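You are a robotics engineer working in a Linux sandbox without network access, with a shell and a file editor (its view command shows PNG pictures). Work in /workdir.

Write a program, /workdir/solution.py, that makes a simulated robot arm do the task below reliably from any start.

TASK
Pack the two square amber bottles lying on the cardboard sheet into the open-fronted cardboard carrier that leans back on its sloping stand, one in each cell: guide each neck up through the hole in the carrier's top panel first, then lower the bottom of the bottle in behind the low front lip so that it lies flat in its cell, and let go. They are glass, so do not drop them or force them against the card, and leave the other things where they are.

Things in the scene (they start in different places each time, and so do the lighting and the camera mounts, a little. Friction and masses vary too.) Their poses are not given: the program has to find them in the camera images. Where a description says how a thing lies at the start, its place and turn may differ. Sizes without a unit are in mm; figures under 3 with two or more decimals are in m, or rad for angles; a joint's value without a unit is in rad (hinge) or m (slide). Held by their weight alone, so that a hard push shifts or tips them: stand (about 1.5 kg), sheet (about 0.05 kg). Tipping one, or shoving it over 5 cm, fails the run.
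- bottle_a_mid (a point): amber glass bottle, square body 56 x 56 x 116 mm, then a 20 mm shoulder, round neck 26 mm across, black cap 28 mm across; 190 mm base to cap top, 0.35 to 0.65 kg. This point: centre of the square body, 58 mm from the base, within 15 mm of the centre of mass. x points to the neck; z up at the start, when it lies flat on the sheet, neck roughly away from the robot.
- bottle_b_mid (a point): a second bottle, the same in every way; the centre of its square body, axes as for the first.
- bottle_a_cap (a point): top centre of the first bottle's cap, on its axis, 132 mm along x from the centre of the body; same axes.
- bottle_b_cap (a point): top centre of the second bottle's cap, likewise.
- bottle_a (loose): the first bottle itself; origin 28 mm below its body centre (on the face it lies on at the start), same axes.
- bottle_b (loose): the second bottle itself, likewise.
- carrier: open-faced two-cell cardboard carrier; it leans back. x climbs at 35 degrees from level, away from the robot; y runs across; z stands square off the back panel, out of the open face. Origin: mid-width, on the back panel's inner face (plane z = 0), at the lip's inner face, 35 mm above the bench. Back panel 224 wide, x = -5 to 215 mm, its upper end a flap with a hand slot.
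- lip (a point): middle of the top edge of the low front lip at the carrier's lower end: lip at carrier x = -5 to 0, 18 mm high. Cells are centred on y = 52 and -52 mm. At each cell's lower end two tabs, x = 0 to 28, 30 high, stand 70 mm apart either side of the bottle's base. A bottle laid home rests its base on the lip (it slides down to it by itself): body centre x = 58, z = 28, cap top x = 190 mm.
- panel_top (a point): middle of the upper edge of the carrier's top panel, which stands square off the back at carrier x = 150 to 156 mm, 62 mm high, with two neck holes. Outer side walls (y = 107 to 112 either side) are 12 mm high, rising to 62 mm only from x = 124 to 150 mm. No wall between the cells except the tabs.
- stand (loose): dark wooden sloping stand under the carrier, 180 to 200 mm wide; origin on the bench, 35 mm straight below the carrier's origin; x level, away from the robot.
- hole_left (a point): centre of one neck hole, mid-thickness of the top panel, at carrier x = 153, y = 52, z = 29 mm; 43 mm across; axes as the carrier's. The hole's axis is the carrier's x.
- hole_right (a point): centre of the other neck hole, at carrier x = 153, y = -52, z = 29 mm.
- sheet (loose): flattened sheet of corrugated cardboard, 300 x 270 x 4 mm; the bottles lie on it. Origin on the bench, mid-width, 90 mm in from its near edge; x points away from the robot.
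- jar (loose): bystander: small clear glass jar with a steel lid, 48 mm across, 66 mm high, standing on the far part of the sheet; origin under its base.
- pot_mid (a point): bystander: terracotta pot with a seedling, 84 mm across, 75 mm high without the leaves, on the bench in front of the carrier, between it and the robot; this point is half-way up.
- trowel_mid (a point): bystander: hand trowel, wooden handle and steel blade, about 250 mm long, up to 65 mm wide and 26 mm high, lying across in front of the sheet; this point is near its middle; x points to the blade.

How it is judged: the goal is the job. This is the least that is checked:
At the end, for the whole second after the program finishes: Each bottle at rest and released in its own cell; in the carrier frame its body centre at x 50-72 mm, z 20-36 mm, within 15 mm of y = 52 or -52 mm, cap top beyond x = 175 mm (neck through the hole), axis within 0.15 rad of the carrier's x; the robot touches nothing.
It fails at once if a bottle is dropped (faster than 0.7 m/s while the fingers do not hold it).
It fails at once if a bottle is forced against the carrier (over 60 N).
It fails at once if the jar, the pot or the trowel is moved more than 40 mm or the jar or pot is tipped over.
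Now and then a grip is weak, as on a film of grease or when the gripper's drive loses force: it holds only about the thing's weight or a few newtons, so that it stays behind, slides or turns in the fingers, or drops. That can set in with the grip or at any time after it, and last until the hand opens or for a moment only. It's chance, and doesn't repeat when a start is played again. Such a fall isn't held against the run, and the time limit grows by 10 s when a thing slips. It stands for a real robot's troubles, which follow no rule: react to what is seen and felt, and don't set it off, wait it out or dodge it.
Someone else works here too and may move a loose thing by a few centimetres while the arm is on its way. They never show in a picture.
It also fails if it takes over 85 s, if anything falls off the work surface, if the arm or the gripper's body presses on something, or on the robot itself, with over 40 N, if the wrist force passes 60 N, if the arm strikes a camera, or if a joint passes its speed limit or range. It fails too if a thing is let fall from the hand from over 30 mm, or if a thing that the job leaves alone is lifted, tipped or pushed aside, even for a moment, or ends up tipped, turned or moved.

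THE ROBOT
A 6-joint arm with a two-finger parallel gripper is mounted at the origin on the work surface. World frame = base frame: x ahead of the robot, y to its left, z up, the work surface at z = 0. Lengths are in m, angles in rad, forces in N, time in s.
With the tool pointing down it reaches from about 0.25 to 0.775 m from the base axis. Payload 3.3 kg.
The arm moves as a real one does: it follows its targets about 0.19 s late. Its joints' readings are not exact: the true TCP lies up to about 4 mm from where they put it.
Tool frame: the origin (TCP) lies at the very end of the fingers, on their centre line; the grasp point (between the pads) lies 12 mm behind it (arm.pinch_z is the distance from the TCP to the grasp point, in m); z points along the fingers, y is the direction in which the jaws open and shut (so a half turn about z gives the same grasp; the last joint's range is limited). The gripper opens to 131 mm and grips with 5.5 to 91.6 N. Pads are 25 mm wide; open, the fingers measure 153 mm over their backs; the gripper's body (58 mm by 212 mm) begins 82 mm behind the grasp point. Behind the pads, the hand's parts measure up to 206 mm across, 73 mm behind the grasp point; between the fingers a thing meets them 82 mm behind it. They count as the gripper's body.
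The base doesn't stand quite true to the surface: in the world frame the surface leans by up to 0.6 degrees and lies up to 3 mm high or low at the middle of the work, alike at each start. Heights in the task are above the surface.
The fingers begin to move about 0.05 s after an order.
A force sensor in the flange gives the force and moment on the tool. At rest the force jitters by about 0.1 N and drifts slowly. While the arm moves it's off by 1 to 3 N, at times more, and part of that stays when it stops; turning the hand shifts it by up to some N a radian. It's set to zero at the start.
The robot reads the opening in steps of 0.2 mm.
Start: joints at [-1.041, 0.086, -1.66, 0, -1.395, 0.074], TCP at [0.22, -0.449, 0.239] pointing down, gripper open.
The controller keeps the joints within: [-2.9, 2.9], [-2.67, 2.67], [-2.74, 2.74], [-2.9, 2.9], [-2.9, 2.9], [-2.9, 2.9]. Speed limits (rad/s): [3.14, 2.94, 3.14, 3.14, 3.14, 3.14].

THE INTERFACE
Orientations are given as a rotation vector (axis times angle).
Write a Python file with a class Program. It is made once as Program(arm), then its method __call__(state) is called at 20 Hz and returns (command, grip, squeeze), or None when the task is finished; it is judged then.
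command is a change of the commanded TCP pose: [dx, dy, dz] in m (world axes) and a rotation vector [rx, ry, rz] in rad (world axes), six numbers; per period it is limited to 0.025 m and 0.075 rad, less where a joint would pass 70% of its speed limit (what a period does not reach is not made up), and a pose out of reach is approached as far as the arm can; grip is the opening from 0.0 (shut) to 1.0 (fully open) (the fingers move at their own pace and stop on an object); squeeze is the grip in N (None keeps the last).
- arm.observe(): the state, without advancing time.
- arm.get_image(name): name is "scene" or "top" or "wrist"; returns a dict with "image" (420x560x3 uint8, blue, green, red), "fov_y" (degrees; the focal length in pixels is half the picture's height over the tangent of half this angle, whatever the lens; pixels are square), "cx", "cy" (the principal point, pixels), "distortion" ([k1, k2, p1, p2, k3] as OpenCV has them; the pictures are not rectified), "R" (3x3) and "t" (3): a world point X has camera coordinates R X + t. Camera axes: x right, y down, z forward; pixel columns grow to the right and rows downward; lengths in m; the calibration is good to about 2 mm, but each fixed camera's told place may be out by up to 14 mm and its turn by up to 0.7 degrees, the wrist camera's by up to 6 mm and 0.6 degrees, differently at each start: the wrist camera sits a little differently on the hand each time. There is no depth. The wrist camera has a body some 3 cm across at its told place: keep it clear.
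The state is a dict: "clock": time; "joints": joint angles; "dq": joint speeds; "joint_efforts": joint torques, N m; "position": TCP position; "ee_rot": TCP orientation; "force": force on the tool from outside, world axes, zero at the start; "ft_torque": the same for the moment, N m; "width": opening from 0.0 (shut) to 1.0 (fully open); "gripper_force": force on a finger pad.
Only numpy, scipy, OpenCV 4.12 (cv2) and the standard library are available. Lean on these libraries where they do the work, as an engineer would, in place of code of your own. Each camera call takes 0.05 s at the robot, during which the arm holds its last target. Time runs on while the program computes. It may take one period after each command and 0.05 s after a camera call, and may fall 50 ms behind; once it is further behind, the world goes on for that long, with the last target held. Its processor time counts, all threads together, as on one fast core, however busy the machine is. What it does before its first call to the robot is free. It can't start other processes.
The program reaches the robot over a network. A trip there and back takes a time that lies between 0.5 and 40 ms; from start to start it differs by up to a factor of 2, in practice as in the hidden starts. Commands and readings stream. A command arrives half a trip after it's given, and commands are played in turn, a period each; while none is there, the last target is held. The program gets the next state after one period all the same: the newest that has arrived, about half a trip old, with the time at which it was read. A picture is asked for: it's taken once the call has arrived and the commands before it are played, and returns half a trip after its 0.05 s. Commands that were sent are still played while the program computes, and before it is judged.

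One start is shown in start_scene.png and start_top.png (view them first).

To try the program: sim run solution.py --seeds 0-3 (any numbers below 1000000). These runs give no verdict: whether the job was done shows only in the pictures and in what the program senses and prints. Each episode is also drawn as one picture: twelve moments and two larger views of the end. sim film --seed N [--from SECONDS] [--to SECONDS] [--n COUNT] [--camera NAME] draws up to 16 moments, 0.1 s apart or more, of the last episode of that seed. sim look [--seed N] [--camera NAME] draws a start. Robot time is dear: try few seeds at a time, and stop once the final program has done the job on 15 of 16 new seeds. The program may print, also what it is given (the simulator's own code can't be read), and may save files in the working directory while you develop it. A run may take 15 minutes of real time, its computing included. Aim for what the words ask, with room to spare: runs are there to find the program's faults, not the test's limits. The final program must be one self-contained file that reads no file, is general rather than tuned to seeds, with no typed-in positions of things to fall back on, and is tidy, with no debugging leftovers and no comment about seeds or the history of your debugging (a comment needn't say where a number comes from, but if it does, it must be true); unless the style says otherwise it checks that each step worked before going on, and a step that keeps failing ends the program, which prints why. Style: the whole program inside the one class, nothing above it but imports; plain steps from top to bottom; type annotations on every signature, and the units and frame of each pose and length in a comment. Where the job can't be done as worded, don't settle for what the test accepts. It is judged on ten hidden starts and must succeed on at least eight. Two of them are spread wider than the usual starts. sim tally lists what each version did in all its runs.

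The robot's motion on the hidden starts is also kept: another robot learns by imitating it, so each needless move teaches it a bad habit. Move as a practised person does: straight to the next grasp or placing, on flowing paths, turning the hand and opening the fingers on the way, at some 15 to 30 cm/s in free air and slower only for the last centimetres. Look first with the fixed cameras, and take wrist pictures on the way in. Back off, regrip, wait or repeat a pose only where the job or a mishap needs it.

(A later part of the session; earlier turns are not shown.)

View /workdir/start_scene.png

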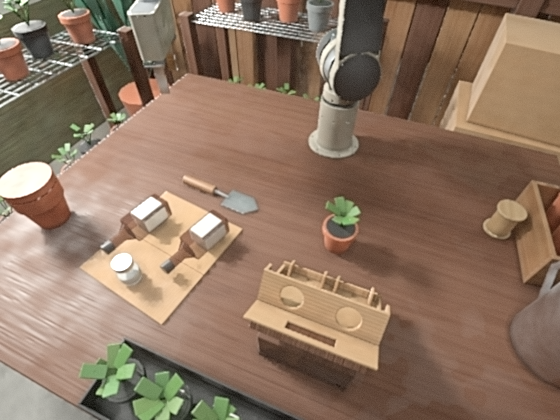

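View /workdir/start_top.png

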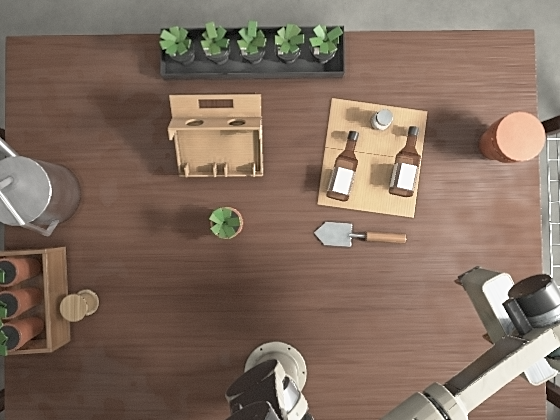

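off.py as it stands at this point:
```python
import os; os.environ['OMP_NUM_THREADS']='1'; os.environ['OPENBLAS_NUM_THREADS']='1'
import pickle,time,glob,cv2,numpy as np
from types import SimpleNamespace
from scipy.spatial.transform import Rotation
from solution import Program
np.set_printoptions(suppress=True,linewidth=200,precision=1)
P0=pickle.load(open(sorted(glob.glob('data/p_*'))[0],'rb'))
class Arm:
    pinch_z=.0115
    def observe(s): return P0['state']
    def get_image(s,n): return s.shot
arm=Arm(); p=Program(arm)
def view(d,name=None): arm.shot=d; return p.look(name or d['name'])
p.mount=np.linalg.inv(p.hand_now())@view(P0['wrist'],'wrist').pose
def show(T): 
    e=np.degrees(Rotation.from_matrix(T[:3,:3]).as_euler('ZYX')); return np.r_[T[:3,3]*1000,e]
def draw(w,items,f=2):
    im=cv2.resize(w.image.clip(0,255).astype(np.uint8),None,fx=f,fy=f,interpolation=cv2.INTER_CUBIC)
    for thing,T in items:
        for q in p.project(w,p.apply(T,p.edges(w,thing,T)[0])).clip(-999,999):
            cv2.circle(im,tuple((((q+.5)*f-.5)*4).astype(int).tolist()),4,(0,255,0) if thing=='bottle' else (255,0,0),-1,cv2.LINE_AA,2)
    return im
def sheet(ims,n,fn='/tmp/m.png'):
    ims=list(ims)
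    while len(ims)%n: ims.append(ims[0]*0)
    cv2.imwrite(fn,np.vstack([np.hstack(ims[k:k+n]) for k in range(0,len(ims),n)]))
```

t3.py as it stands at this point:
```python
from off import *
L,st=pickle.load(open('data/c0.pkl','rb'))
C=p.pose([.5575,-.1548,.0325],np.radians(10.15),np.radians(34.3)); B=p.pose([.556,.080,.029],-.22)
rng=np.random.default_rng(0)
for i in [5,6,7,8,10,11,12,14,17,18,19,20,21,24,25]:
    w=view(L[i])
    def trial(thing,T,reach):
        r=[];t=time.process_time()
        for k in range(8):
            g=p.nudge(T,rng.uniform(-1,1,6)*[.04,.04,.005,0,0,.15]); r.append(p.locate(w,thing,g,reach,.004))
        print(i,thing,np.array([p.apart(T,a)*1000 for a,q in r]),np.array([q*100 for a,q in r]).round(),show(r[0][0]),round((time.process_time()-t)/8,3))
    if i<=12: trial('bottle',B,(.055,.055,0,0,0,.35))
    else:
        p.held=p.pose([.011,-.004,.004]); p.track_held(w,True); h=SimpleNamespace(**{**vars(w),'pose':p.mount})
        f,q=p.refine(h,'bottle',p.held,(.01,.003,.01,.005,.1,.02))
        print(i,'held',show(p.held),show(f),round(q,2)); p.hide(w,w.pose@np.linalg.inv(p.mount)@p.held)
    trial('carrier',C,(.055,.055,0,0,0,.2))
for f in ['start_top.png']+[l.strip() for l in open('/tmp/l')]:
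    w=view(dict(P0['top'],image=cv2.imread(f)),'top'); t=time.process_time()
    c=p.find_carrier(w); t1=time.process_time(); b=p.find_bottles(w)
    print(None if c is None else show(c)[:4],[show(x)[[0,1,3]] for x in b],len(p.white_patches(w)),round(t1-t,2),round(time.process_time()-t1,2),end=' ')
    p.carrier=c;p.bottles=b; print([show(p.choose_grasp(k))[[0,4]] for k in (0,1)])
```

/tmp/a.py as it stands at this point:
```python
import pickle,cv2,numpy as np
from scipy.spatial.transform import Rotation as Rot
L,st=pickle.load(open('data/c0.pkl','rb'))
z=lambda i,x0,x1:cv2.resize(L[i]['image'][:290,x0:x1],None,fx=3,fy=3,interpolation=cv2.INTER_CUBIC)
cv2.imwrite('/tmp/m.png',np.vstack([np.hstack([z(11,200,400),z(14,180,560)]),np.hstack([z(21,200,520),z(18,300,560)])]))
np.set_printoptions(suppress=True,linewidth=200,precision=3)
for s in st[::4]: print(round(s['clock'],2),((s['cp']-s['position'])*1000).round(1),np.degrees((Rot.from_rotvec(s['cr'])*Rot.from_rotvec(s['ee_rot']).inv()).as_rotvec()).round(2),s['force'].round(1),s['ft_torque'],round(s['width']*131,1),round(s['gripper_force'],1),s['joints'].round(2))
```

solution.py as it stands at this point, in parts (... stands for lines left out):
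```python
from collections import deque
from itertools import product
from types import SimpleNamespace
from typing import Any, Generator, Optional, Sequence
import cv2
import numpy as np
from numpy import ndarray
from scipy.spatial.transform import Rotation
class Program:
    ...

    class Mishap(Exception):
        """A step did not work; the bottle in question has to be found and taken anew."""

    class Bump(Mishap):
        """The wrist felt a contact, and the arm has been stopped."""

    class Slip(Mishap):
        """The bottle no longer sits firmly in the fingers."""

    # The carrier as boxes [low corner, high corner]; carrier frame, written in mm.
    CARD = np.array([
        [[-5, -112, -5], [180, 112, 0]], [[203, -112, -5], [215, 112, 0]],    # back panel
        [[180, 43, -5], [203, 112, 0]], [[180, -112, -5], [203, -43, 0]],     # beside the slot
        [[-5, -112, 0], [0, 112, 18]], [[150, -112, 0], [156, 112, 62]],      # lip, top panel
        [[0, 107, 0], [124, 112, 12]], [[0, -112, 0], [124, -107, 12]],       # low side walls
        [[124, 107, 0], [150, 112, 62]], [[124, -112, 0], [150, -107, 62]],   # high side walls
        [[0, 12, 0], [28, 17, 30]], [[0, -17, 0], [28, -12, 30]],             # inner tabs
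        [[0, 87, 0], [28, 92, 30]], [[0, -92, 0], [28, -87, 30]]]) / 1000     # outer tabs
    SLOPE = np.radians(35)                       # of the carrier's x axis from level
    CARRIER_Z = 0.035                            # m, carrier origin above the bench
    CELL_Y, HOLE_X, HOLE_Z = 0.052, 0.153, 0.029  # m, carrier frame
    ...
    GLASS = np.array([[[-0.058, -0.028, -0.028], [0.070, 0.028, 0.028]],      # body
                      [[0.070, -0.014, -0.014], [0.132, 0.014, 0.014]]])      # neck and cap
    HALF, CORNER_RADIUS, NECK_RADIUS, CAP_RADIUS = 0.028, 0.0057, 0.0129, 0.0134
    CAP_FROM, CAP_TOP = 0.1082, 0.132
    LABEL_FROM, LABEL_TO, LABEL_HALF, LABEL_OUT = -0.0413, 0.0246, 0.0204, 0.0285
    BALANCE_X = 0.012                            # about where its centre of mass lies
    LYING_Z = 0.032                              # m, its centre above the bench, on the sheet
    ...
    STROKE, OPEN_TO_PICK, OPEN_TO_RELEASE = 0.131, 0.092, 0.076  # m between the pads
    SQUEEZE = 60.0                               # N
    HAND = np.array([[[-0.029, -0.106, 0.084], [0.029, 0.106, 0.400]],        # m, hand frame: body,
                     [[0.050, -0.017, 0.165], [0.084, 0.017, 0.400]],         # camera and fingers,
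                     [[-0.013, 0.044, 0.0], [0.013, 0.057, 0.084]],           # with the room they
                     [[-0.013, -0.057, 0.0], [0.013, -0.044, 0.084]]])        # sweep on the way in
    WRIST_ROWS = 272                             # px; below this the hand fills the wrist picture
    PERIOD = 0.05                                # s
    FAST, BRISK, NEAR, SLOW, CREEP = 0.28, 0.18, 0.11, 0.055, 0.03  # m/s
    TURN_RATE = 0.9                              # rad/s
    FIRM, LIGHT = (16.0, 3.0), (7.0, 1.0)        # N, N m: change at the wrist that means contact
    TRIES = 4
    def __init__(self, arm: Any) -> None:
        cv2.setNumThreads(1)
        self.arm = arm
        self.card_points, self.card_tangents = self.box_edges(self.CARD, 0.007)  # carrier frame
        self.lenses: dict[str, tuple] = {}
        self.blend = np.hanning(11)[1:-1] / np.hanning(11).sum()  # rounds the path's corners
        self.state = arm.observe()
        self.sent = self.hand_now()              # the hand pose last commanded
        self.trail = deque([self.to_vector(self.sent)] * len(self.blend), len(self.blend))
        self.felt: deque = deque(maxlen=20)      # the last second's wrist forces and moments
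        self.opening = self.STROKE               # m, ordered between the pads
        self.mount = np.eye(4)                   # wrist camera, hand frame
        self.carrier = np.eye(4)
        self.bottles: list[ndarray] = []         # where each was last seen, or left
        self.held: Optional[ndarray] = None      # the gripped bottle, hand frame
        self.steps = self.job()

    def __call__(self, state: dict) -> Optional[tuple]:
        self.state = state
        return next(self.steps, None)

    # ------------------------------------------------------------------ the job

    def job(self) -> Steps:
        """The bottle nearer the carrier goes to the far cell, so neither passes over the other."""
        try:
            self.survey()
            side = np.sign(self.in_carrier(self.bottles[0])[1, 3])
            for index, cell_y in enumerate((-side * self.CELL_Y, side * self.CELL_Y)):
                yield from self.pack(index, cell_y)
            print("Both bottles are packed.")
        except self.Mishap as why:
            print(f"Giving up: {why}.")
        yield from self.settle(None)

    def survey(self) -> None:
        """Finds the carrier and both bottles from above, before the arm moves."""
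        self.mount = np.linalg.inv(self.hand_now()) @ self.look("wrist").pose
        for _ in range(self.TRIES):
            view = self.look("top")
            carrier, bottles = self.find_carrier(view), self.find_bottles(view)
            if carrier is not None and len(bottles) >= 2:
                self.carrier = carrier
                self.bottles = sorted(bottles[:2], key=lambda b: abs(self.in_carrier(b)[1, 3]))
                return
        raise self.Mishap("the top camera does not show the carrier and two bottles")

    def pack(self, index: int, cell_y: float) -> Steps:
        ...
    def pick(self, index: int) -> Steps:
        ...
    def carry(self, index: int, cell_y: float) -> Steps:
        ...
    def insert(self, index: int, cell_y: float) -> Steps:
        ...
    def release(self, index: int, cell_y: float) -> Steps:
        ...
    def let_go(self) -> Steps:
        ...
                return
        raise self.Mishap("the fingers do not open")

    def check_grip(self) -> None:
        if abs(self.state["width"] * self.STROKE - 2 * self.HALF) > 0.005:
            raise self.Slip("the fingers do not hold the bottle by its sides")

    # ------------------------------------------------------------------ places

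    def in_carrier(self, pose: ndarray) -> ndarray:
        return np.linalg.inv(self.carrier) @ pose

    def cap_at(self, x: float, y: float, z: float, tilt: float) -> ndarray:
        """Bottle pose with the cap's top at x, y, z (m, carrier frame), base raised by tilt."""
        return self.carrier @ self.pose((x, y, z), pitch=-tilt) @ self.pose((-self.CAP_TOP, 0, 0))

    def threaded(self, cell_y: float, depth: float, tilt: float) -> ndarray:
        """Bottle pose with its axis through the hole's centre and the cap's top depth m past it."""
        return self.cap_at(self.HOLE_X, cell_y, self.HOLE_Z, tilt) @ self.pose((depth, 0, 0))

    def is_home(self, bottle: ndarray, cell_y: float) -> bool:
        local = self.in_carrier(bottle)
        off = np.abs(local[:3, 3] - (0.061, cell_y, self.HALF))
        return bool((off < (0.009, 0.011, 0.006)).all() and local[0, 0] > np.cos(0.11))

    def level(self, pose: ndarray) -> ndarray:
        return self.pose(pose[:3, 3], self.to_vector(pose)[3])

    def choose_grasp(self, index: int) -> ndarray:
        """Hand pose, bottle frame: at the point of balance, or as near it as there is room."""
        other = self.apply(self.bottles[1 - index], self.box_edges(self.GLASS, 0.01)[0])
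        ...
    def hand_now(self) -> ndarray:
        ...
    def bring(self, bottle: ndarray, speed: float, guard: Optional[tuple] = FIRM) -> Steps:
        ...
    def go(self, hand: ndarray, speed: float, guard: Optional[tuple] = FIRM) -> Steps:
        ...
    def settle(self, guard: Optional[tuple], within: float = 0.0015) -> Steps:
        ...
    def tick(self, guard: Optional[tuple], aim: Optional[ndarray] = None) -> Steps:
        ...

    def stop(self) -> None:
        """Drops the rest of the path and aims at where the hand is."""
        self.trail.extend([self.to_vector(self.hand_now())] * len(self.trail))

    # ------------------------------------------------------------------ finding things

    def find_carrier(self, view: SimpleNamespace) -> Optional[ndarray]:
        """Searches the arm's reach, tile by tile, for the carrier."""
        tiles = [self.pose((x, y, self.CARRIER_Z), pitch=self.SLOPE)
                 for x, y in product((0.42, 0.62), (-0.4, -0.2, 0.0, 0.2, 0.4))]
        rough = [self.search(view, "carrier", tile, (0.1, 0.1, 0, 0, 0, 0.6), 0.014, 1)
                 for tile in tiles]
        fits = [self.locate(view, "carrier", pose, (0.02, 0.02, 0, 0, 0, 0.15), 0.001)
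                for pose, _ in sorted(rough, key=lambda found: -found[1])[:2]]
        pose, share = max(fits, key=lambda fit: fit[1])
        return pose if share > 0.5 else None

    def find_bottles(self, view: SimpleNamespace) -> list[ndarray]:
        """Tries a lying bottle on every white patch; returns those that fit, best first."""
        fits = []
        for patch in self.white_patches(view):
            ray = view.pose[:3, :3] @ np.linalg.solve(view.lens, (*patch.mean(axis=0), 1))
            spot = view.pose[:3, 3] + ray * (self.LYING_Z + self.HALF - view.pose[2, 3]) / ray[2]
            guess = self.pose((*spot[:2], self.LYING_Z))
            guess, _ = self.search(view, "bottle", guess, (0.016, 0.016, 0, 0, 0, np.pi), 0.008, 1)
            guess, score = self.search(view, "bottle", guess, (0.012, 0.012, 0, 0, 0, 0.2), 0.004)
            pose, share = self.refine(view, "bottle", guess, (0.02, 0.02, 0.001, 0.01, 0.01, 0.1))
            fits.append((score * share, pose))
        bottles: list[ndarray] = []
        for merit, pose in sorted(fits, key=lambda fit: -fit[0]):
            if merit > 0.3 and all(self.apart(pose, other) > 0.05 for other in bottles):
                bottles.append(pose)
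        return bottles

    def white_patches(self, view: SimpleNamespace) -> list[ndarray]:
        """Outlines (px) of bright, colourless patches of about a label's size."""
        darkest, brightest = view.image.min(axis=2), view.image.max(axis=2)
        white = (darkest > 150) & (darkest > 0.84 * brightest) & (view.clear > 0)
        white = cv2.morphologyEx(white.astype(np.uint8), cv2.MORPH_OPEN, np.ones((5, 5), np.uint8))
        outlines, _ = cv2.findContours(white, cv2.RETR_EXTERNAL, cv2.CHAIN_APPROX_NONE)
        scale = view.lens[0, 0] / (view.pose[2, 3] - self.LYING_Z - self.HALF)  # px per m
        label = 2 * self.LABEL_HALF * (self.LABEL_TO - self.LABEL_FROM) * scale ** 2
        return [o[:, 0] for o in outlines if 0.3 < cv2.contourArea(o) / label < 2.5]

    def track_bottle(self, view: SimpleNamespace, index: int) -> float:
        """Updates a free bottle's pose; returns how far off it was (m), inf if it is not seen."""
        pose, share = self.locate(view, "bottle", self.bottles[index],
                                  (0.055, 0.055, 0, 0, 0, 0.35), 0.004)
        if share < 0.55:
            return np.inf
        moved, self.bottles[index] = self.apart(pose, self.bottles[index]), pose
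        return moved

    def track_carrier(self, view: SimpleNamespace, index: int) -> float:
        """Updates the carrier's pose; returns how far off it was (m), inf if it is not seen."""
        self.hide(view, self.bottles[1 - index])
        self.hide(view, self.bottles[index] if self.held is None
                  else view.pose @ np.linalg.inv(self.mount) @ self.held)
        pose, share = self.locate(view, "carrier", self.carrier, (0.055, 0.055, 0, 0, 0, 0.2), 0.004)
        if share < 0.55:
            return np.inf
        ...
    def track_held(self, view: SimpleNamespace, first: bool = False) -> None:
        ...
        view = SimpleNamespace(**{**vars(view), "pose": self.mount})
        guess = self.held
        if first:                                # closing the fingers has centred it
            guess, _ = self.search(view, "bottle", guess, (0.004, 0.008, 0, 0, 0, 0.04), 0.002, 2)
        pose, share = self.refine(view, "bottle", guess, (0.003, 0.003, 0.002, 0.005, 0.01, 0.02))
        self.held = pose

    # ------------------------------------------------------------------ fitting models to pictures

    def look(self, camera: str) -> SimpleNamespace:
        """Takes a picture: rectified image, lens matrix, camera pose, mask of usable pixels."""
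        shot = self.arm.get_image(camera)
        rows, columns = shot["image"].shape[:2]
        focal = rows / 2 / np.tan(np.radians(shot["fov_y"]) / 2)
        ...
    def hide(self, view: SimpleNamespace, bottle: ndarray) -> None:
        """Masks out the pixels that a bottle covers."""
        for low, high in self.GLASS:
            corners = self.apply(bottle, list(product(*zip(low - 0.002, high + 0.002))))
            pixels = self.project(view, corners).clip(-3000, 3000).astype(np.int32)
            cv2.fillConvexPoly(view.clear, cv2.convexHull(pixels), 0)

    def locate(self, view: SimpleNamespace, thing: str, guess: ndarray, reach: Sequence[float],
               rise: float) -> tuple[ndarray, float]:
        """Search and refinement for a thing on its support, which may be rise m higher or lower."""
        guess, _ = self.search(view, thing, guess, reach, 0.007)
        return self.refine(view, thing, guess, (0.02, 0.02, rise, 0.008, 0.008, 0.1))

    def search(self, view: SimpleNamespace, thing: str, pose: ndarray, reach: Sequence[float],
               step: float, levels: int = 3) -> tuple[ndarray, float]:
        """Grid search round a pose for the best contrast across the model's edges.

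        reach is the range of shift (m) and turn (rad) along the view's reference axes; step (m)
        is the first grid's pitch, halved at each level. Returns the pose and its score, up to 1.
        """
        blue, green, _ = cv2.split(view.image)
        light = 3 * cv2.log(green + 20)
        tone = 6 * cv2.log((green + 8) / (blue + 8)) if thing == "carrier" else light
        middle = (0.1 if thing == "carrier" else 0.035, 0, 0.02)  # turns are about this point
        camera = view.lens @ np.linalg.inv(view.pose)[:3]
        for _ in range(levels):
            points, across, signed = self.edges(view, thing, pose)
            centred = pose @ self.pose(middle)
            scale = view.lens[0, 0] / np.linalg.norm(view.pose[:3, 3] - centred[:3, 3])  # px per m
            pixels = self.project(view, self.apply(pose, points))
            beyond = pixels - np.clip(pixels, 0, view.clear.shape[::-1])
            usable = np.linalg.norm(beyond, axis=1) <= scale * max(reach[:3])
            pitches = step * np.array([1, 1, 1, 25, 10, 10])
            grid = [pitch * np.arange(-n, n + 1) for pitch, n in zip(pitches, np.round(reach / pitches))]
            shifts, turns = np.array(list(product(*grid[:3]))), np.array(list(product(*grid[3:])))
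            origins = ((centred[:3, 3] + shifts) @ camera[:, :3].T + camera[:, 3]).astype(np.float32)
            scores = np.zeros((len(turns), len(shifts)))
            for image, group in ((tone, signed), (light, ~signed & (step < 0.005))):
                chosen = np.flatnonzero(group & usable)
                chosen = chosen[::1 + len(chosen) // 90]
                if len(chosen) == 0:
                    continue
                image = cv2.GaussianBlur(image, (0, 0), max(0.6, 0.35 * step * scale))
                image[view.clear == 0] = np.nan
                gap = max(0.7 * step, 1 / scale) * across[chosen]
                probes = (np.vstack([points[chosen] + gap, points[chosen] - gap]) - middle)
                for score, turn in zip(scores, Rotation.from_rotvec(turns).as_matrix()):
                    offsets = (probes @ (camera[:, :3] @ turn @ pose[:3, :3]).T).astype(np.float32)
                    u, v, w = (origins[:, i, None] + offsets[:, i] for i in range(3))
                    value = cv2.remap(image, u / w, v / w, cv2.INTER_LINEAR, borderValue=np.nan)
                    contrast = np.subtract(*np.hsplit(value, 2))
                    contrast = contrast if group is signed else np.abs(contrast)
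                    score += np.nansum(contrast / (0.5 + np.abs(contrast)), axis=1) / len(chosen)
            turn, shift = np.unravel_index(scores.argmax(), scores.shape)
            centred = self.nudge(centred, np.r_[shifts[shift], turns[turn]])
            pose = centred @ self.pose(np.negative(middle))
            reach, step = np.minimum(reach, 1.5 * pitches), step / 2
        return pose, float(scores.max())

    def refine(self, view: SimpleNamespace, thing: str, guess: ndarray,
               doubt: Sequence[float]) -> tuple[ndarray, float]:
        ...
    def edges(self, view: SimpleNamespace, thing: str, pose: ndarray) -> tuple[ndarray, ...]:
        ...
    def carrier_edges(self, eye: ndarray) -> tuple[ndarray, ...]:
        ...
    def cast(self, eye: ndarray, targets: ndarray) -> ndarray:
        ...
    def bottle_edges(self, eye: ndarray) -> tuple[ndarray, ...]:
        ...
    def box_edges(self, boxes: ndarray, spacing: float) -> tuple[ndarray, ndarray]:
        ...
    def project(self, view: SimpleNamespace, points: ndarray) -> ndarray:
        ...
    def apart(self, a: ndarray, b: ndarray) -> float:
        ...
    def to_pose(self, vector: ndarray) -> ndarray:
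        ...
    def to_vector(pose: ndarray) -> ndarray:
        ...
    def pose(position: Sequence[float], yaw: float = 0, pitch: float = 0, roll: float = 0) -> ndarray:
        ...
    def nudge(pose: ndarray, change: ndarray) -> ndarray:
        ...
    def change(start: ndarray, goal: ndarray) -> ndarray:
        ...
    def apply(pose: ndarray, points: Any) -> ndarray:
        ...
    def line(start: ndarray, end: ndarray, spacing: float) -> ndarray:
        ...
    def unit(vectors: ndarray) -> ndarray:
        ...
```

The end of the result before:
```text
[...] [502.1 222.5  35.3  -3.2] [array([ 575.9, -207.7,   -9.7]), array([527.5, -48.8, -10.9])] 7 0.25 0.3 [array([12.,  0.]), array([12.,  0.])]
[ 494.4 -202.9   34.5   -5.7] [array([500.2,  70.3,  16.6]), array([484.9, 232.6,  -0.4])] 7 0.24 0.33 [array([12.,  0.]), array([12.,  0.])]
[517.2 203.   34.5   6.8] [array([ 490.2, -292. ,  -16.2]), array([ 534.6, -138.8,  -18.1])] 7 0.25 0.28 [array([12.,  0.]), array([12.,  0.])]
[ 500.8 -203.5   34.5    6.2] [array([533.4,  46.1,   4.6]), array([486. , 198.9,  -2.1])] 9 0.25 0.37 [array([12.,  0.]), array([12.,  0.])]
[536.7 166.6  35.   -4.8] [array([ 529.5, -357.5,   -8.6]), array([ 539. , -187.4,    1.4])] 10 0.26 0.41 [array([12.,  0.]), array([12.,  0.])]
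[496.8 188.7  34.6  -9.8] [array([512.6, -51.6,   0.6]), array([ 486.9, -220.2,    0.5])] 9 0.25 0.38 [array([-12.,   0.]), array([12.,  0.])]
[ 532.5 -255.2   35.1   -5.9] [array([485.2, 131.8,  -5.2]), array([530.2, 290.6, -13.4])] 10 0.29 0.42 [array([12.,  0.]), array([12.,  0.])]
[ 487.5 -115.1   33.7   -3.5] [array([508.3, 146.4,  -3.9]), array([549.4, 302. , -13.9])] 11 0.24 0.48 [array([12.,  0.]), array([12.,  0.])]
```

```bash
cd /workdir; cat > t4.py <<'E'
from off import *
L,st=pickle.load(open('data/c0.pkl','rb'))
C=p.pose([.5568,-.154,.0325],np.radians(10.15),np.radians(34.2))
w=view(L[21]); p.hide(w,w.pose@np.linalg.inv(p.mount)@p.pose([.012,.003,.0046],-.04))
for step in (.007,.0035,.00175):
    print(step,p.search(w,'carrier',C,(0,)*6,step,1)[1]); T,s=p.search(w,'carrier',C,(.014,.014,0,0,0,.14),step,1); print(show(T),s)
b,g,r=cv2.split(w.image); tone=np.log((g+8)/(b+8))
im=cv2.resize(cv2.cvtColor((tone*600).clip(0,255).astype(np.uint8),cv2.COLOR_GRAY2BGR),None,fx=3,fy=3)
P,A,S=p.edges(w,'carrier',C)
for a,b in zip(p.project(w,p.apply(C,P[S])),p.project(w,p.apply(C,P[S]+.003*A[S]))):
    cv2.arrowedLine(im,tuple((a*3+1).astype(int).tolist()),tuple((b*3+1).astype(int).tolist()),(0,0,255))
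cv2.imwrite('/tmp/m.png',im)
E
python3 t4.py
```

View /tmp/m.png

```text
0.007 0.3183809816837311
[ 556.8 -154.    32.5   10.2  -34.2    0. ] 0.28381508588790894
0.0035 0.5030893087387085
[ 550.3 -156.5   32.5   12.2  -34.2   -0. ] 0.5137210637331009
0.00175 0.3295869156718254
[ 553.5 -158.7   32.5   11.2  -34.2   -0. ] 0.40929871797561646
```

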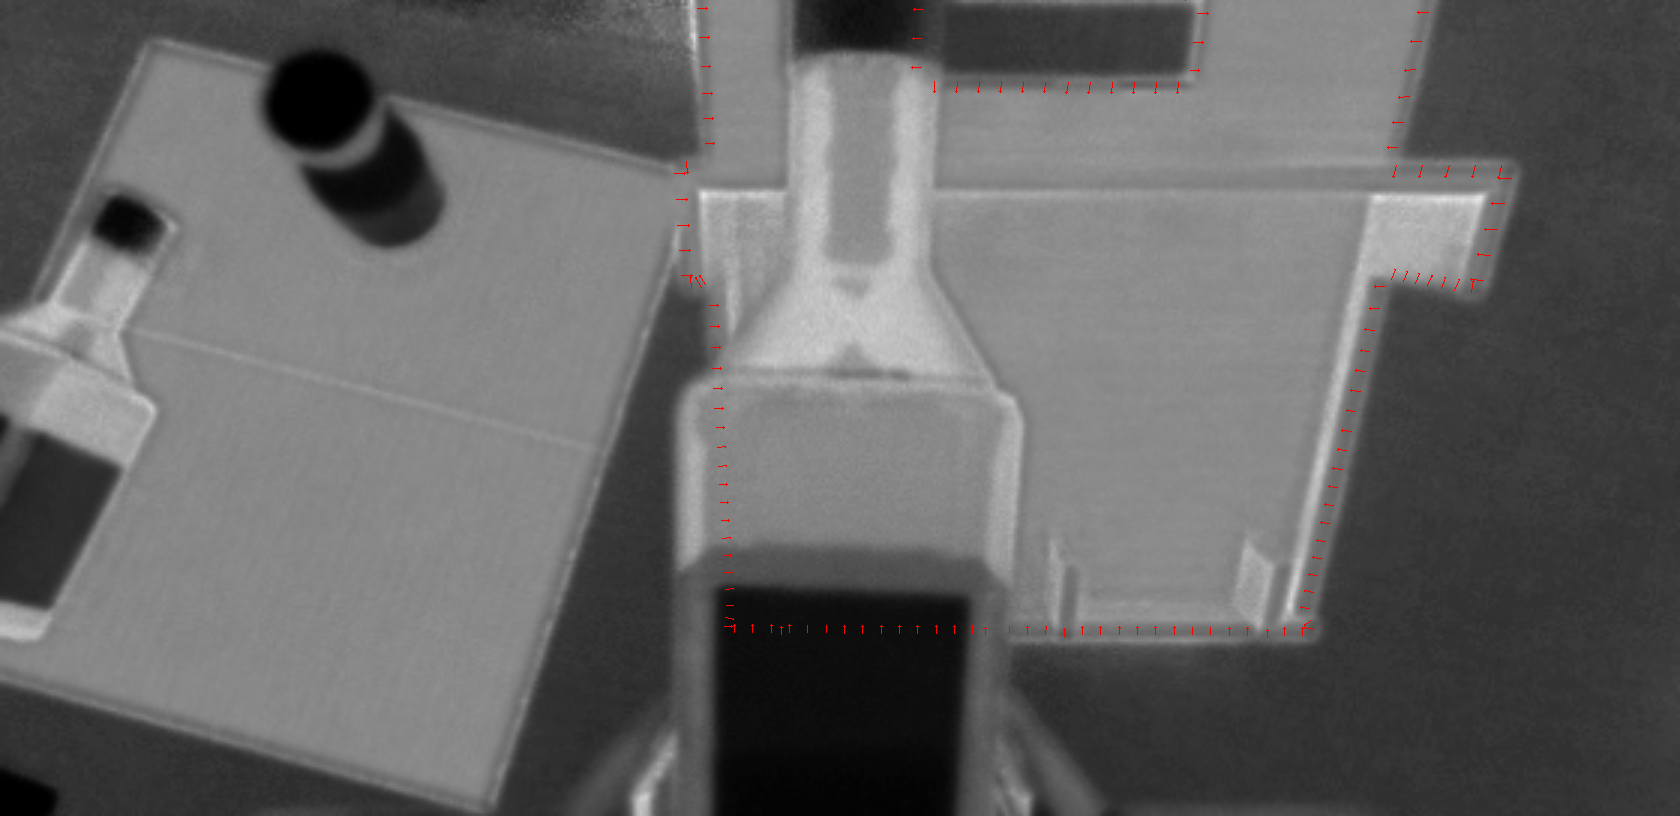

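```bash
cd /workdir; sed -i 's|tone = 6 \* cv2.log((green + 8) / (blue + 8)) if|tone = (green - 0.85 * blue) / 25 if|' solution.py; python3 t3.py | grep -v -e bottle -e held
```

```text
5 carrier [3.2 3.2 3.1 3.1 3.2 3.2 3.2 3.2] [88. 87. 87. 87. 87. 87. 86. 87.] [ 559.7 -152.9   33.9   10.   -34.2    0. ] 0.048
6 carrier [1.2 1.3 1.4 1.3 1.3 1.3 1.3 1.3] [87. 87. 87. 87. 88. 87. 87. 88.] [ 558.3 -154.    32.9   10.1  -34.2    0.1] 0.046
7 carrier [0.7 0.4 0.6 0.8 0.6 0.4 0.8 0.8] [93. 93. 93. 92. 93. 94. 92. 92.] [ 557.4 -154.7   33.2   10.1  -34.1    0.2] 0.048
8 carrier [0.7 0.5 0.6 0.5 0.5 0.7 0.5 0.7] [90. 90. 90. 92. 90. 90. 90. 90.] [ 557.2 -155.2   32.5   10.1  -34.     0.1] 0.046
10 carrier [1.2 1.2 1.2 1.2 1.4 1.1 1.3 1.1] [87. 87. 88. 88. 88. 87. 88. 88.] [ 557.4 -155.5   32.9    9.9  -34.1    0.1] 0.031
11 carrier [2.3 1.2 1.3 1.3 1.4 1.4 1.3 1.3] [90. 92. 91. 94. 93. 90. 92. 90.] [ 557.6 -154.7   34.8    9.9  -34.2   -0.1] 0.03
12 carrier [ 3.9 12.7  7.   2.4  5.1  9.1  3.9  6.7] [34. 32. 32. 29. 35. 34. 32. 35.] [ 555.9 -157.4   31.8    9.7  -34.2   -0.2] 0.028
14 carrier [0.6 0.6 0.7 0.6 0.8 0.6 0.8 0.8] [92. 92. 91. 91. 91. 91. 91. 91.] [ 557.2 -155.2   32.8   10.1  -34.1    0. ] 0.032
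17 carrier [0.6 0.7 1.1 0.6 1.  1.  0.9 0.6] [89. 88. 89. 90. 88. 88. 89. 89.] [ 557.3 -154.9   33.    10.2  -34.1    0.1] 0.032
18 carrier [ 1.  29.1 26.2  0.9 83.5  0.8  0.9 82.5] [87. 48. 51. 88. 22. 88. 87. 23.] [ 556.7 -155.    32.3   10.2  -33.9    0.1] 0.032
19 carrier [1.  1.  1.1 0.9 1.  1.  1.1 1. ] [91. 90. 91. 91. 90. 90. 90. 90.] [ 556.6 -154.3   32.5   10.2  -34.2    0.2] 0.034
20 carrier [1.2 1.2 1.2 1.2 1.2 1.2 1.2 1.2] [85. 87. 87. 84. 84. 87. 84. 87.] [ 556.7 -154.    32.2   10.2  -34.2    0.2] 0.032
21 carrier [1.2 1.2 1.2 1.2 1.2 1.2 1.2 1.2] [88. 88. 88. 89. 88. 88. 89. 89.] [ 556.8 -154.    32.1   10.2  -34.3    0.3] 0.031
24 carrier [0.9 1.1 1.  1.1 1.3 1.2 1.3 1.2] [81. 80. 80. 77. 80. 80. 81. 80.] [ 557.1 -154.2   32.4   10.1  -34.     0.3] 0.032
25 carrier [1.9 1.8 1.8 1.6 1.8 1.9 0.6 1.8] [82. 82. 82. 82. 82. 82. 87. 82.] [ 557.9 -155.4   30.7   10.7  -34.5   -0.3] 0.033
[553.4 143.6  34.2   2. ] [array([ 545.3, -177.4,  -14.5]), array([ 559.6, -344.7,  -11.8])] 10 0.15 0.23 [array([12.,  0.]), array([12.,  0.])]
[555.8 189.6  34.3  -7.4] [array([ 575.9, -116.8,   -8. ]), array([ 559.7, -290.5,    4.5])] 8 0.14 0.2 [array([12.,  0.]), array([12.,  0.])]
[ 560.9 -169.4   34.4    2.9] [array([559.6,  66.7, -10.7]), array([550.2, 228.7,  -7.2])] 11 0.14 0.26 [array([12.,  0.]), array([12.,  0.])]
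[521.8 181.5  34.4  -6.4] [array([ 527.5, -296.7,   -0. ]), array([ 545.5, -131.2,  -12.6])] 15 0.14 0.4 [array([12.,  0.]), array([12.,  0.])]
[ 487.8 -159.3   34.    -3.8] [array([561.9, 167.9,  -7.6]), array([576.6, 328.2,  -6.9])] 10 0.21 0.37 [array([12.,  0.]), array([12.,  0.])]
[502.2 220.3  34.7  -2.6] [array([ 575.9, -207.7,   -9.7]), array([527.5, -48.8, -10.9])] 7 0.22 0.27 [array([12.,  0.]), array([12.,  0.])]
[ 494.9 -203.8   34.5   -5.5] [array([500.2,  70.3,  16.6]), array([484.9, 232.6,  -0.4])] 7 0.21 0.27 [array([12.,  0.]), array([12.,  0.])]
[516.8 202.1  34.4   7. ] [array([ 490.2, -292. ,  -16.2]), array([ 534.6, -138.8,  -18.1])] 7 0.21 0.27 [array([12.,  0.]), array([12.,  0.])]
[ 500.9 -207.5   34.1    7.2] [array([533.4,  46.1,   4.6]), array([486. , 198.9,  -2.1])] 9 0.21 0.34 [array([12.,  0.]), array([12.,  0.])]
[536.7 163.8  34.6  -4.1] [array([ 529.5, -357.5,   -8.6]), array([ 539. , -187.4,    1.4])] 10 0.17 0.3 [array([12.,  0.]), array([12.,  0.])]
[495.3 188.8  34.5  -9.2] [array([512.6, -51.6,   0.6]), array([ 486.9, -220.2,    0.5])] 9 0.16 0.27 [array([0., 0.]), array([12.,  0.])]
[ 531.5 -254.8   34.4   -6.6] [array([485.2, 131.8,  -5.2]), array([530.2, 290.6, -13.4])] 10 0.17 0.3 [array([12.,  0.]), array([12.,  0.])]
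[ 486.9 -116.4   34.3   -3.1] [array([508.3, 146.4,  -3.9]), array([549.4, 302. , -13.9])] 11 0.17 0.32 [array([12.,  0.]), array([12.,  0.])]
```

```bash
cd /workdir; cat > ed.py <<'E'
def between(s,a,b,new):
    i=s.index(a); j=s.index(b,i); return s[:i]+new+s[j:]
def rep(s,a,b):
    assert s.count(a)==1,(s.count(a),a); return s.replace(a,b)
E
cat > /tmp/e.py <<'E'
import sys; sys.path.insert(0,'/workdir')
from ed import *
s=open('solution.py').read()
s=between(s,'    def job(','    def survey(','''    def job(self) -> Steps:
        """The bottle nearer the carrier goes to the far cell, so neither passes over the other."""
        try:
            self.survey()
            side = np.sign(self.in_carrier(self.bottles[0])[1, 3])
            self.cells = [-side * self.CELL_Y, side * self.CELL_Y]
            for index in range(2):
                yield from self.pack(index)
                self.cells.pop(0)
            print("Both bottles are packed.")
        except self.Mishap as why:
            print(f"Giving up: {why}.")
            self.held = None
        yield from self.settle(None)

''')
s=between(s,'    def pack(','    # ------------------------------------------------------------------ places','''    def pack(self, index: int) -> Steps:
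        """Brings one bottle home to the first free cell, starting afresh after a mishap."""
        for _ in range(self.TRIES):
            try:
                yield from self.pick(index)
                if not self.is_threaded(self.bottles[index]):
                    yield from self.carry(index)
                yield from self.insert(index)
                yield from self.release(index)
                return
            except self.Mishap as why:
                self.report(why)
            yield from self.recover(index)
            if self.is_home(self.bottles[index]):
                return
        raise self.Mishap(f"a bottle is still not packed after {self.TRIES} tries")

    def pick(self, index: int) -> Steps:
        """Comes down on the bottle, correcting the way by wrist pictures, and grips it."""
        self.opening = self.OPEN_TO_PICK
        above = self.bottles[index] @ self.pose((0, 0, 0.17))
        if np.linalg.norm((above[:3, 3] - self.state["position"])[:2]) > 0.06:
            above[2, 3] = max(above[2, 3], self.TRAVEL_Z)
            yield from self.go(self.level(above), self.FAST)
            view = self.look("wrist")
            self.track_bottle(view, index)
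            self.track_carrier(view, index)
            yield from self.go(self.bottles[index] @ self.pose((0, 0, 0.10))
                               @ self.choose_grasp(index), self.BRISK)

        for _ in range(self.TRIES):
            grasp = self.choose_grasp(index)     # hand, bottle frame
            yield from self.go(self.bottles[index] @ self.pose((0, 0, 0.055)) @ grasp, self.NEAR)
            if self.track_bottle(self.look("wrist"), index) < 0.012:
                break
        else:
            raise self.Mishap("the wrist camera gets no steady sight of the bottle")

        yield from self.go(self.bottles[index] @ grasp, self.NEAR, self.LIGHT)
        yield from self.settle(self.LIGHT, 0.008)
        self.opening = 0.0
        for _ in range(20):
            yield from self.tick(None)
            if self.state["gripper_force"] > 0.7 * self.SQUEEZE:
                break
        else:
            raise self.Mishap("the grip does not tighten")
        self.held = np.linalg.inv(self.hand_now()) @ self.bottles[index]
        self.check_grip()

    def carry(self, index: int) -> Steps:
        """Lifts the bottle and swings it in front of the top panel, above its cell."""
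        start = self.bottles[index]
        yield from self.bring(self.nudge(start, np.r_[0, 0, 0.05, 0, 0, 0]), self.BRISK)
        beside = np.clip(self.in_carrier(start)[1, 3], -0.18, 0.18)  # m, carrier y
        for y in (beside, self.cells[0]):
            yield from self.bring(self.cap_at(0.126, y, 0.105, 0.52), self.FAST)
            self.sight(index)
        yield from self.bring(self.cap_at(0.132, self.cells[0], 0.075, 0.42), self.BRISK)

    def insert(self, index: int) -> Steps:
        """Threads the neck and lays the bottle down; after a knock, backs out and aims again."""
        for _ in range(self.TRIES - 1):
            try:
                if not self.is_threaded(self.hand_now() @ self.held):
                    yield from self.line_up(index)
                    yield from self.bring(self.threaded(0.012, 0.26), self.SLOW, self.LIGHT)
                yield from self.bring(self.threaded(0.047, 0.23), self.NEAR, self.LIGHT)
                yield from self.lay_down()
                return
            except self.Bump as why:
                self.report(why)
            yield from self.back_out(index)
        raise self.Mishap("the bottle keeps catching on the carrier")

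    def line_up(self, index: int) -> Steps:
        """Brings the cap before its hole, with the base raised clear of the lip and tabs."""
        for _ in range(self.TRIES):
            yield from self.bring(self.cap_at(0.136, self.cells[0], 0.045, 0.32), self.NEAR)
            if self.sight(index) < 0.007:
                yield from self.bring(self.threaded(-0.012, 0.26), self.SLOW, self.LIGHT)
                return
            self.stop()
        raise self.Mishap("the wrist camera gets no steady sight of the carrier")

    def lay_down(self) -> Steps:
        """Pivots about the hole until the bottle lies on the back panel, just above the lip."""
        try:
            yield from self.bring(self.threaded(0.047, 0.09), self.SLOW, self.LIGHT)
            yield from self.bring(self.carrier @ self.pose((0.063, self.cells[0], self.HALF)),
                                  self.CREEP, self.LIGHT)
            yield from self.settle(self.LIGHT)
        except self.Bump:
            if not self.is_home(self.hand_now() @ self.held):
                raise

    def release(self, index: int) -> Steps:
        """Lets go, draws the fingers out and checks that the bottle lies in its cell."""
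        yield from self.let_go(index)
        yield from self.go(self.hand_now() @ self.pose((0, 0, 0.12)), self.BRISK)
        seen = np.isfinite(self.track_bottle(self.look("wrist"), index))
        if not (seen and self.is_home(self.bottles[index])):
            raise self.Mishap("the bottle is not seen lying in its cell")

    def let_go(self, index: int) -> Steps:
        self.bottles[index] = self.hand_now() @ self.held
        self.held, self.opening = None, self.OPEN_TO_RELEASE
        for _ in range(20):
            yield from self.tick(None)
            if self.state["width"] * self.STROKE > 2 * self.HALF + 0.008:
                return
        raise self.Mishap("the fingers do not open")

    def sight(self, index: int) -> float:
        """Checks the held bottle and the carrier in one picture; returns the correction (m)."""
        view = self.look("wrist")
        return self.track_held(view) + self.track_carrier(view, index)

    def check_grip(self) -> None:
        if abs(self.state["width"] * self.STROKE - 2 * self.HALF) > 0.005:
            self.held = None
            raise self.Mishap("the bottle is not between the pads")

    # ------------------------------------------------------------------ mishaps

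    def report(self, why: Exception) -> None:
        print(f"At {self.state['clock']:.1f} s {why}.")

    def back_out(self, index: int) -> Steps:
        """Takes the cap back along the hole's axis to before the panel."""
        yield from self.settle(None)
        self.sight(index)
        cap_x = self.apply(self.in_carrier(self.hand_now() @ self.held), (self.CAP_TOP, 0, 0))[0]
        if cap_x > self.HOLE_X + 0.010:
            yield from self.bring(self.threaded(min(cap_x - self.HOLE_X, 0.042), 0.26), self.SLOW)
            yield from self.bring(self.threaded(-0.018, 0.26), self.SLOW)
        else:
            yield from self.go(self.hand_now() @ self.pose((-0.015, 0, 0)), self.SLOW)
        yield from self.settle(self.FIRM)

    def recover(self, index: int) -> Steps:
        """Frees the hand and finds out where the bottle now lies."""
        self.stop()
        yield from self.tick(None) if self.held is None else self.put_down(index)
        self.opening = self.OPEN_TO_RELEASE if self.is_threaded(self.bottles[index]) else self.OPEN_TO_PICK
        hand = self.hand_now()
        low = np.linalg.norm(hand[:3, 3] - self.bottles[index][:3, 3]) < 0.07
        yield from self.go(hand @ self.pose((0, 0, 0.06 if low else 0.0)), self.NEAR, None)
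        yield from self.settle(None)
        if not np.isfinite(self.track_bottle(self.look("wrist"), index)):
            yield from self.look_around(index)
        self.cells.sort(key=lambda y: not self.is_threaded(self.bottles[index], y))

    def put_down(self, index: int) -> Steps:
        """Lays a badly held bottle down again: in its cell if threaded, else where it came from."""
        try:
            if not self.is_threaded(self.hand_now() @ self.held):
                place = self.level(self.bottles[index])
                place[2, 3] = self.TRAVEL_Z
                if self.apart(self.hand_now(), self.bottles[index]) > 0.10:
                    y = self.in_carrier(self.hand_now())[1, 3]
                    yield from self.bring(self.cap_at(0.120, y, 0.115, 0.52), self.BRISK)
                    yield from self.bring(place, self.FAST)
                    yield from self.bring(self.bottles[index] @ self.pose((0, 0, 0.08)), self.BRISK)
                yield from self.bring(self.bottles[index], self.SLOW, self.LIGHT)
            else:
                yield from self.lay_down()
            yield from self.settle(self.LIGHT)
        except self.Mishap as why:
            self.report(why)
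        if self.held is not None:
            yield from self.let_go(index)

    def look_around(self, index: int) -> Steps:
        """Rises for a wide view, and if need be steps back out of the top camera's way."""
        x, y, _ = self.state["position"]
        for place in ((x, y, 0.29), (0.32, y, 0.29)):
            yield from self.go(self.pose(place, self.to_vector(self.carrier)[3]), self.FAST)
            yield from self.settle(self.FIRM)
            for camera in ("wrist", "top"):
                found = [bottle for bottle in self.find_bottles(self.look(camera), camera == "wrist")
                         if self.apart(bottle, self.bottles[1 - index]) > 0.05]
                if found:
                    self.bottles[index] = found[0]
                    return
        raise self.Mishap("the bottle is nowhere to be seen")

''')
s=between(s,'    def threaded(','    def level(','''    def threaded(self, depth: float, tilt: float) -> ndarray:
        """Bottle pose with its axis through the hole's centre and the cap's top depth m past it."""
        return self.cap_at(self.HOLE_X, self.cells[0], self.HOLE_Z, tilt) @ self.pose((depth, 0, 0))

    def is_threaded(self, bottle: ndarray, cell_y: Optional[float] = None) -> bool:
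        """Whether the cap is in the hole of the cell at cell_y (by default, the one aimed at)."""
        cap = self.apply(self.in_carrier(bottle), (self.CAP_TOP, 0, 0))
        off = cap - (self.HOLE_X, self.cells[0] if cell_y is None else cell_y, self.HOLE_Z)
        return bool(0 < off[0] < 0.06 and np.linalg.norm(off[1:]) < 0.025)

    def is_home(self, bottle: ndarray) -> bool:
        local = self.in_carrier(bottle)
        off = np.abs(local[:3, 3] - (0.061, self.cells[0], self.HALF))
        return bool((off < (0.010, 0.012, 0.007)).all() and local[0, 0] > np.cos(0.11))

''')
s=between(s,'    def find_carrier(','    def white_patches(','''    def find_carrier(self, view: SimpleNamespace) -> Optional[ndarray]:
        """Searches the arm's reach, tile by tile, for the carrier."""
        tiles = [self.pose((x, y, self.CARRIER_Z), pitch=self.SLOPE)
                 for x, y in product((0.42, 0.62), (-0.4, -0.2, 0.0, 0.2, 0.4))]
        rough = [self.search(view, "carrier", tile, (0.1, 0.1, 0, 0, 0, 0.6), 0.014, 1)
                 for tile in tiles]
        fits = []
        for pose, _ in sorted(rough, key=lambda found: -found[1])[:3]:
            pose, score = self.search(view, "carrier", pose, (0.02, 0.02, 0, 0, 0, 0.15), 0.007)
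            pose, share = self.refine(view, "carrier", pose, (0.02, 0.02, 0.001, 0.005, 0.005, 0.1))
            fits.append((score * share, pose))
        merit, pose = max(fits, key=lambda fit: fit[0])
        return pose if merit > 0.3 else None

    def find_bottles(self, view: SimpleNamespace, close_up: bool = False) -> list[ndarray]:
        """Tries a bottle on every white patch and returns those that fit, best first.

        From afar only bottles that lie flat are tried; close up, tilted ones too.
        """
        fits = []
        for patch in self.white_patches(view):
            ray = view.pose[:3, :3] @ np.linalg.solve(view.lens, (*patch.mean(axis=0), 1))
            spot = view.pose[:3, 3] + ray * (self.LYING_Z + self.HALF - view.pose[2, 3]) / ray[2]
            flat, _ = self.search(view, "bottle", self.pose((*spot[:2], self.LYING_Z)),
                                  (0.016, 0.016, 0, 0, 0, np.pi), 0.008, 1)
            for guess in [flat] + (self.label_poses(view, patch) if close_up else []):
                pose, score = self.search(view, "bottle", guess, (0.012, 0.012, 0, 0, 0, 0.2), 0.004)
                pose, share = self.refine(view, "bottle", pose, self.doubt_of(pose))
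                if share > self.FAIR:
                    fits.append((score * share, pose))
        bottles: list[ndarray] = []
        for merit, pose in sorted(fits, key=lambda fit: -fit[0]):
            if merit > 0.3 and all(np.linalg.norm((pose - b)[:2, 3]) > 0.05 for b in bottles):
                bottles.append(pose)
        return bottles

    def label_poses(self, view: SimpleNamespace, patch: ndarray) -> list[ndarray]:
        """The bottle poses that would make a patch (px) the outline of its upper label."""
        corners = cv2.approxPolyN(cv2.convexHull(patch).astype(np.float32), 4).reshape(-1, 2)
        label = np.array([(x, y * self.LABEL_HALF, self.LABEL_OUT) for x, y in (
            (self.LABEL_FROM, 1), (self.LABEL_TO, 1), (self.LABEL_TO, -1), (self.LABEL_FROM, -1))])
        poses = []
        for shift in range(4):
            _, turns, places, errors = cv2.solvePnPGeneric(
                label, np.roll(corners, shift, axis=0), view.lens, None, flags=cv2.SOLVEPNP_IPPE)
            poses += [view.pose @ self.nudge(np.eye(4), np.r_[place, turn].ravel())
                      for turn, place, error in zip(turns, places, errors) if error < 3]
        return [pose for pose in poses if pose[2, 2] > 0.6 and 0 < pose[2, 3] < 0.25]

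''')
s=rep(s,'< 2.5]','< 3.0]')
s=between(s,'    def track_bottle(','    # ------------------------------------------------------------------ fitting','''    def doubt_of(self, bottle: ndarray) -> tuple:
        """Standard errors (m, rad) of a free bottle's pose: small where the bench holds it."""
        flat = bottle[2, 2] > np.cos(0.04) and bottle[2, 3] < self.LYING_Z + 0.012
        return (0.02, 0.02, 0.003, 0.008, 0.008, 0.1) if flat else (0.02, 0.02, 0.02, 0.1, 0.1, 0.1)

    def track_bottle(self, view: SimpleNamespace, index: int) -> float:
        """Updates a free bottle's pose; returns how far off it was (m), inf if it is not seen."""
        known = self.bottles[index]
        pose = self.locate(view, "bottle", known, self.doubt_of(known))
        if pose is None:
            return np.inf
        self.bottles[index] = pose
        return self.apart(pose, known)

    def track_carrier(self, view: SimpleNamespace, index: int) -> float:
        """Updates the carrier's pose; returns how far off it was (m), inf if it is not seen."""
        self.hide(view, self.bottles[1 - index])
        self.hide(view, self.bottles[index] if self.held is None
                  else view.pose @ np.linalg.inv(self.mount) @ self.held)
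        known = self.carrier
        pose = self.locate(view, "carrier", known, (0.02, 0.02, 0.003, 0.007, 0.007, 0.1))
        if pose is None:
            return np.inf
        self.carrier = pose
        return self.apart(pose, known)

    def track_held(self, view: SimpleNamespace) -> float:
        """Updates the bottle's pose in the hand; returns how far off it was (m).

        Closing the fingers shifts it sideways; a slip slides it or turns it about the pads.
        """
        view = SimpleNamespace(**{**vars(view), "pose": self.mount})
        known = self.held
        for reach, step, doubt in (
                ((0.004, 0.008, 0, 0, 0, 0.04), 0.002, (0.005, 0.005, 0.003, 0.005, 0.02, 0.03)),
                ((0.03, 0.005, 0.025, 0, 0.8, 0), 0.005, (0.01, 0.005, 0.01, 0.005, 0.1, 0.03))):
            pose, _ = self.search(view, "bottle", known, reach, step, 2)
            pose, share = self.refine(view, "bottle", pose, doubt)
            if share > self.GOOD:
                break
        if share < self.FAIR:
            raise self.Mishap("the bottle is not seen in the hand")
        self.held = pose
        if pose[2, 3] < -0.012 or not -0.3 < self.to_vector(pose)[4] < 0.3:
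            raise self.Mishap("the bottle has slipped in the fingers")
        return self.apart(pose, known)

''')
s=between(s,'    def locate(','    def search(','''    def locate(self, view: SimpleNamespace, thing: str, known: ndarray,
               doubt: Sequence[float]) -> Optional[ndarray]:
        """Looks for a thing where it was known to be, then ever farther round that place."""
        areas = [(0, 0, 0.004, 0.04), (0, 0, 0.05, 0.3)]  # m, m, m, rad: centre x, y; reach; turn
        areas += [(x, y, 0.03, 0.3) for x, y in product((-0.035, 0.035), repeat=2)]
        best, best_share = None, self.FAIR
        for x, y, reach, turn in areas:
            pose = self.nudge(known, np.r_[x, y, 0, 0, 0, 0])
            pose, _ = self.search(view, thing, pose, (reach, reach, 0, 0, 0, turn),
                                  *((0.007, 3) if reach > 0.01 else (0.002, 1)))
            pose, share = self.refine(view, thing, pose, doubt)
            if share > best_share:
                best, best_share = pose, share
            if share > self.GOOD:
                break
        return best

''')
s=between(s,'    class Slip(','    # The carrier as boxes','')
s=rep(s,'    TRIES = 4\n','''    TRAVEL_Z = 0.20                              # m; above everything on the work area
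    GOOD, FAIR = 0.80, 0.66                      # share of a model's edges found in a picture
    TRIES = 4
''')
s=rep(s,'        self.held: Optional','        self.cells: list[float] = []             # m, carrier y of the free cells, next one first\n        self.held: Optional')
open('solution.py','w').write(s)
E
python3 /tmp/e.py
cat > wrap.txt <<'E'


import pickle, time, os
Base = Program
class Program(Base):
    def __init__(self, arm):
        self.tag = os.urandom(3).hex(); print('tag', self.tag)
        self.f = open(f'data/r_{self.tag}.pkl', 'wb'); self.fits = []
        me = self
        class A:
            pinch_z = arm.pinch_z
            observe = staticmethod(arm.observe)
            @staticmethod
            def get_image(n):
                d = arm.get_image(n); me.dump('pic', dict(d, name=n, clock=me.state['clock'], carrier=me.carrier, bottles=list(me.bottles), held=me.held)); return d
        Base.__init__(self, A)
    def dump(self, k, d): pickle.dump((k, d), self.f); self.f.flush()
    def __call__(self, s):
        self.dump('st', dict(s, sent=self.sent, held=self.held, carrier=self.carrier, opening=self.opening)); return Base.__call__(self, s)
    def refine(self, *a):
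        r = Base.refine(self, *a); self.fits.append(round(r[1] * 100)); return r
    def sh(self, T):
        return np.round(np.r_[T[:3, 3] * 1000, np.degrees(Rotation.from_matrix(T[:3, :3]).as_euler('ZYX'))], 1).tolist()
    def note(self, n, r, T):
        self.dump('note', f"{self.state['clock']:5.2f} {n} d={r*1000:.1f} {self.fits} {self.sh(T)}"); self.fits = []; return r
    def track_bottle(self, v, i):
        self.fits = []; r = Base.track_bottle(self, v, i)
        if len(self.cells) and abs(self.in_carrier(self.bottles[i])[1, 3]) < .1: print('in cell', self.sh(self.in_carrier(self.bottles[i])), self.fits)
        return self.note('bottle', r, self.bottles[i])
    def track_carrier(self, v, i): r = Base.track_carrier(self, v, i); return self.note('carrier', r, self.carrier)
    def track_held(self, v):
        r = np.nan
        try: r = Base.track_held(self, v); return r
        finally: self.note('held', r, self.held)
E
cat > run.sh <<'E'
#!/bin/bash
cd /workdir; cat solution.py wrap.txt $2 > dev.py; sim run dev.py --seeds $1
E
chmod +x run.sh
cat > lg.py <<'E'
from off import *
import sys
def load(tag):
    out={'pic':[],'st':[],'note':[]}; f=open(f'data/r_{tag}.pkl','rb')
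    try:
        while 1: k,d=pickle.load(f); out[k].append(d)
    except EOFError: return out
if __name__=='__main__':
    D=load(sys.argv[1]); print('\n'.join(D['note']))
    if len(sys.argv)>2:
        a,b,k=float(sys.argv[2]),float(sys.argv[3]),int(sys.argv[4]); prev=None
        for s in D['st'][::k]:
            if a<=s['clock']<=b:
                p.state=s; H=p.hand_now(); loc=''
                if s['held'] is not None:
                    B=np.linalg.inv(s['carrier'])@H@s['held']; loc=f"cap {p.apply(B,(.132,0,0))*1000} base {p.apply(B,(-.058,0,-.028))*1000}"
                v=0 if prev is None else np.linalg.norm(s['position']-prev['position'])/max(s['clock']-prev['clock'],1e-3)
                print(f"{s['clock']:5.2f}",s['position']*1000,f'v{v*100:.0f}',s['force'],np.array2string(s['ft_torque'],precision=2),f"w{s['width']*131:.1f} g{s['gripper_force']:.0f} q5 {s['joints'][4]:.2f}",loc)
            prev=s
    sheet([cv2.putText(d['image'][:290].copy(),f"{d['name']} {d['clock']:.2f}",(5,285),0,.6,(0,255,255),2) for d in D['pic'][1:]],3)
E
./run.sh 1
```

```text
seed 1: ran (22.19 s, 0.37 s of it while the program computed)
  peaks (forces smoothed over 0.04 s; joint_speed as a share of its limit): {'wrist_N': 8.3, 'joint_speed': 0.44}
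  printed:
    tag 6b089b
    in cell [58.1, -51.1, 26.7, -0.2, 0.6, 1.0] [68, 88]
    in cell [57.6, 52.3, 26.4, 0.4, 0.3, 0.1] [68, 91]
    Both bottles are packed.
seed 1 drawn, picture: /workdir/pics/film_5_1.png
1 run
```

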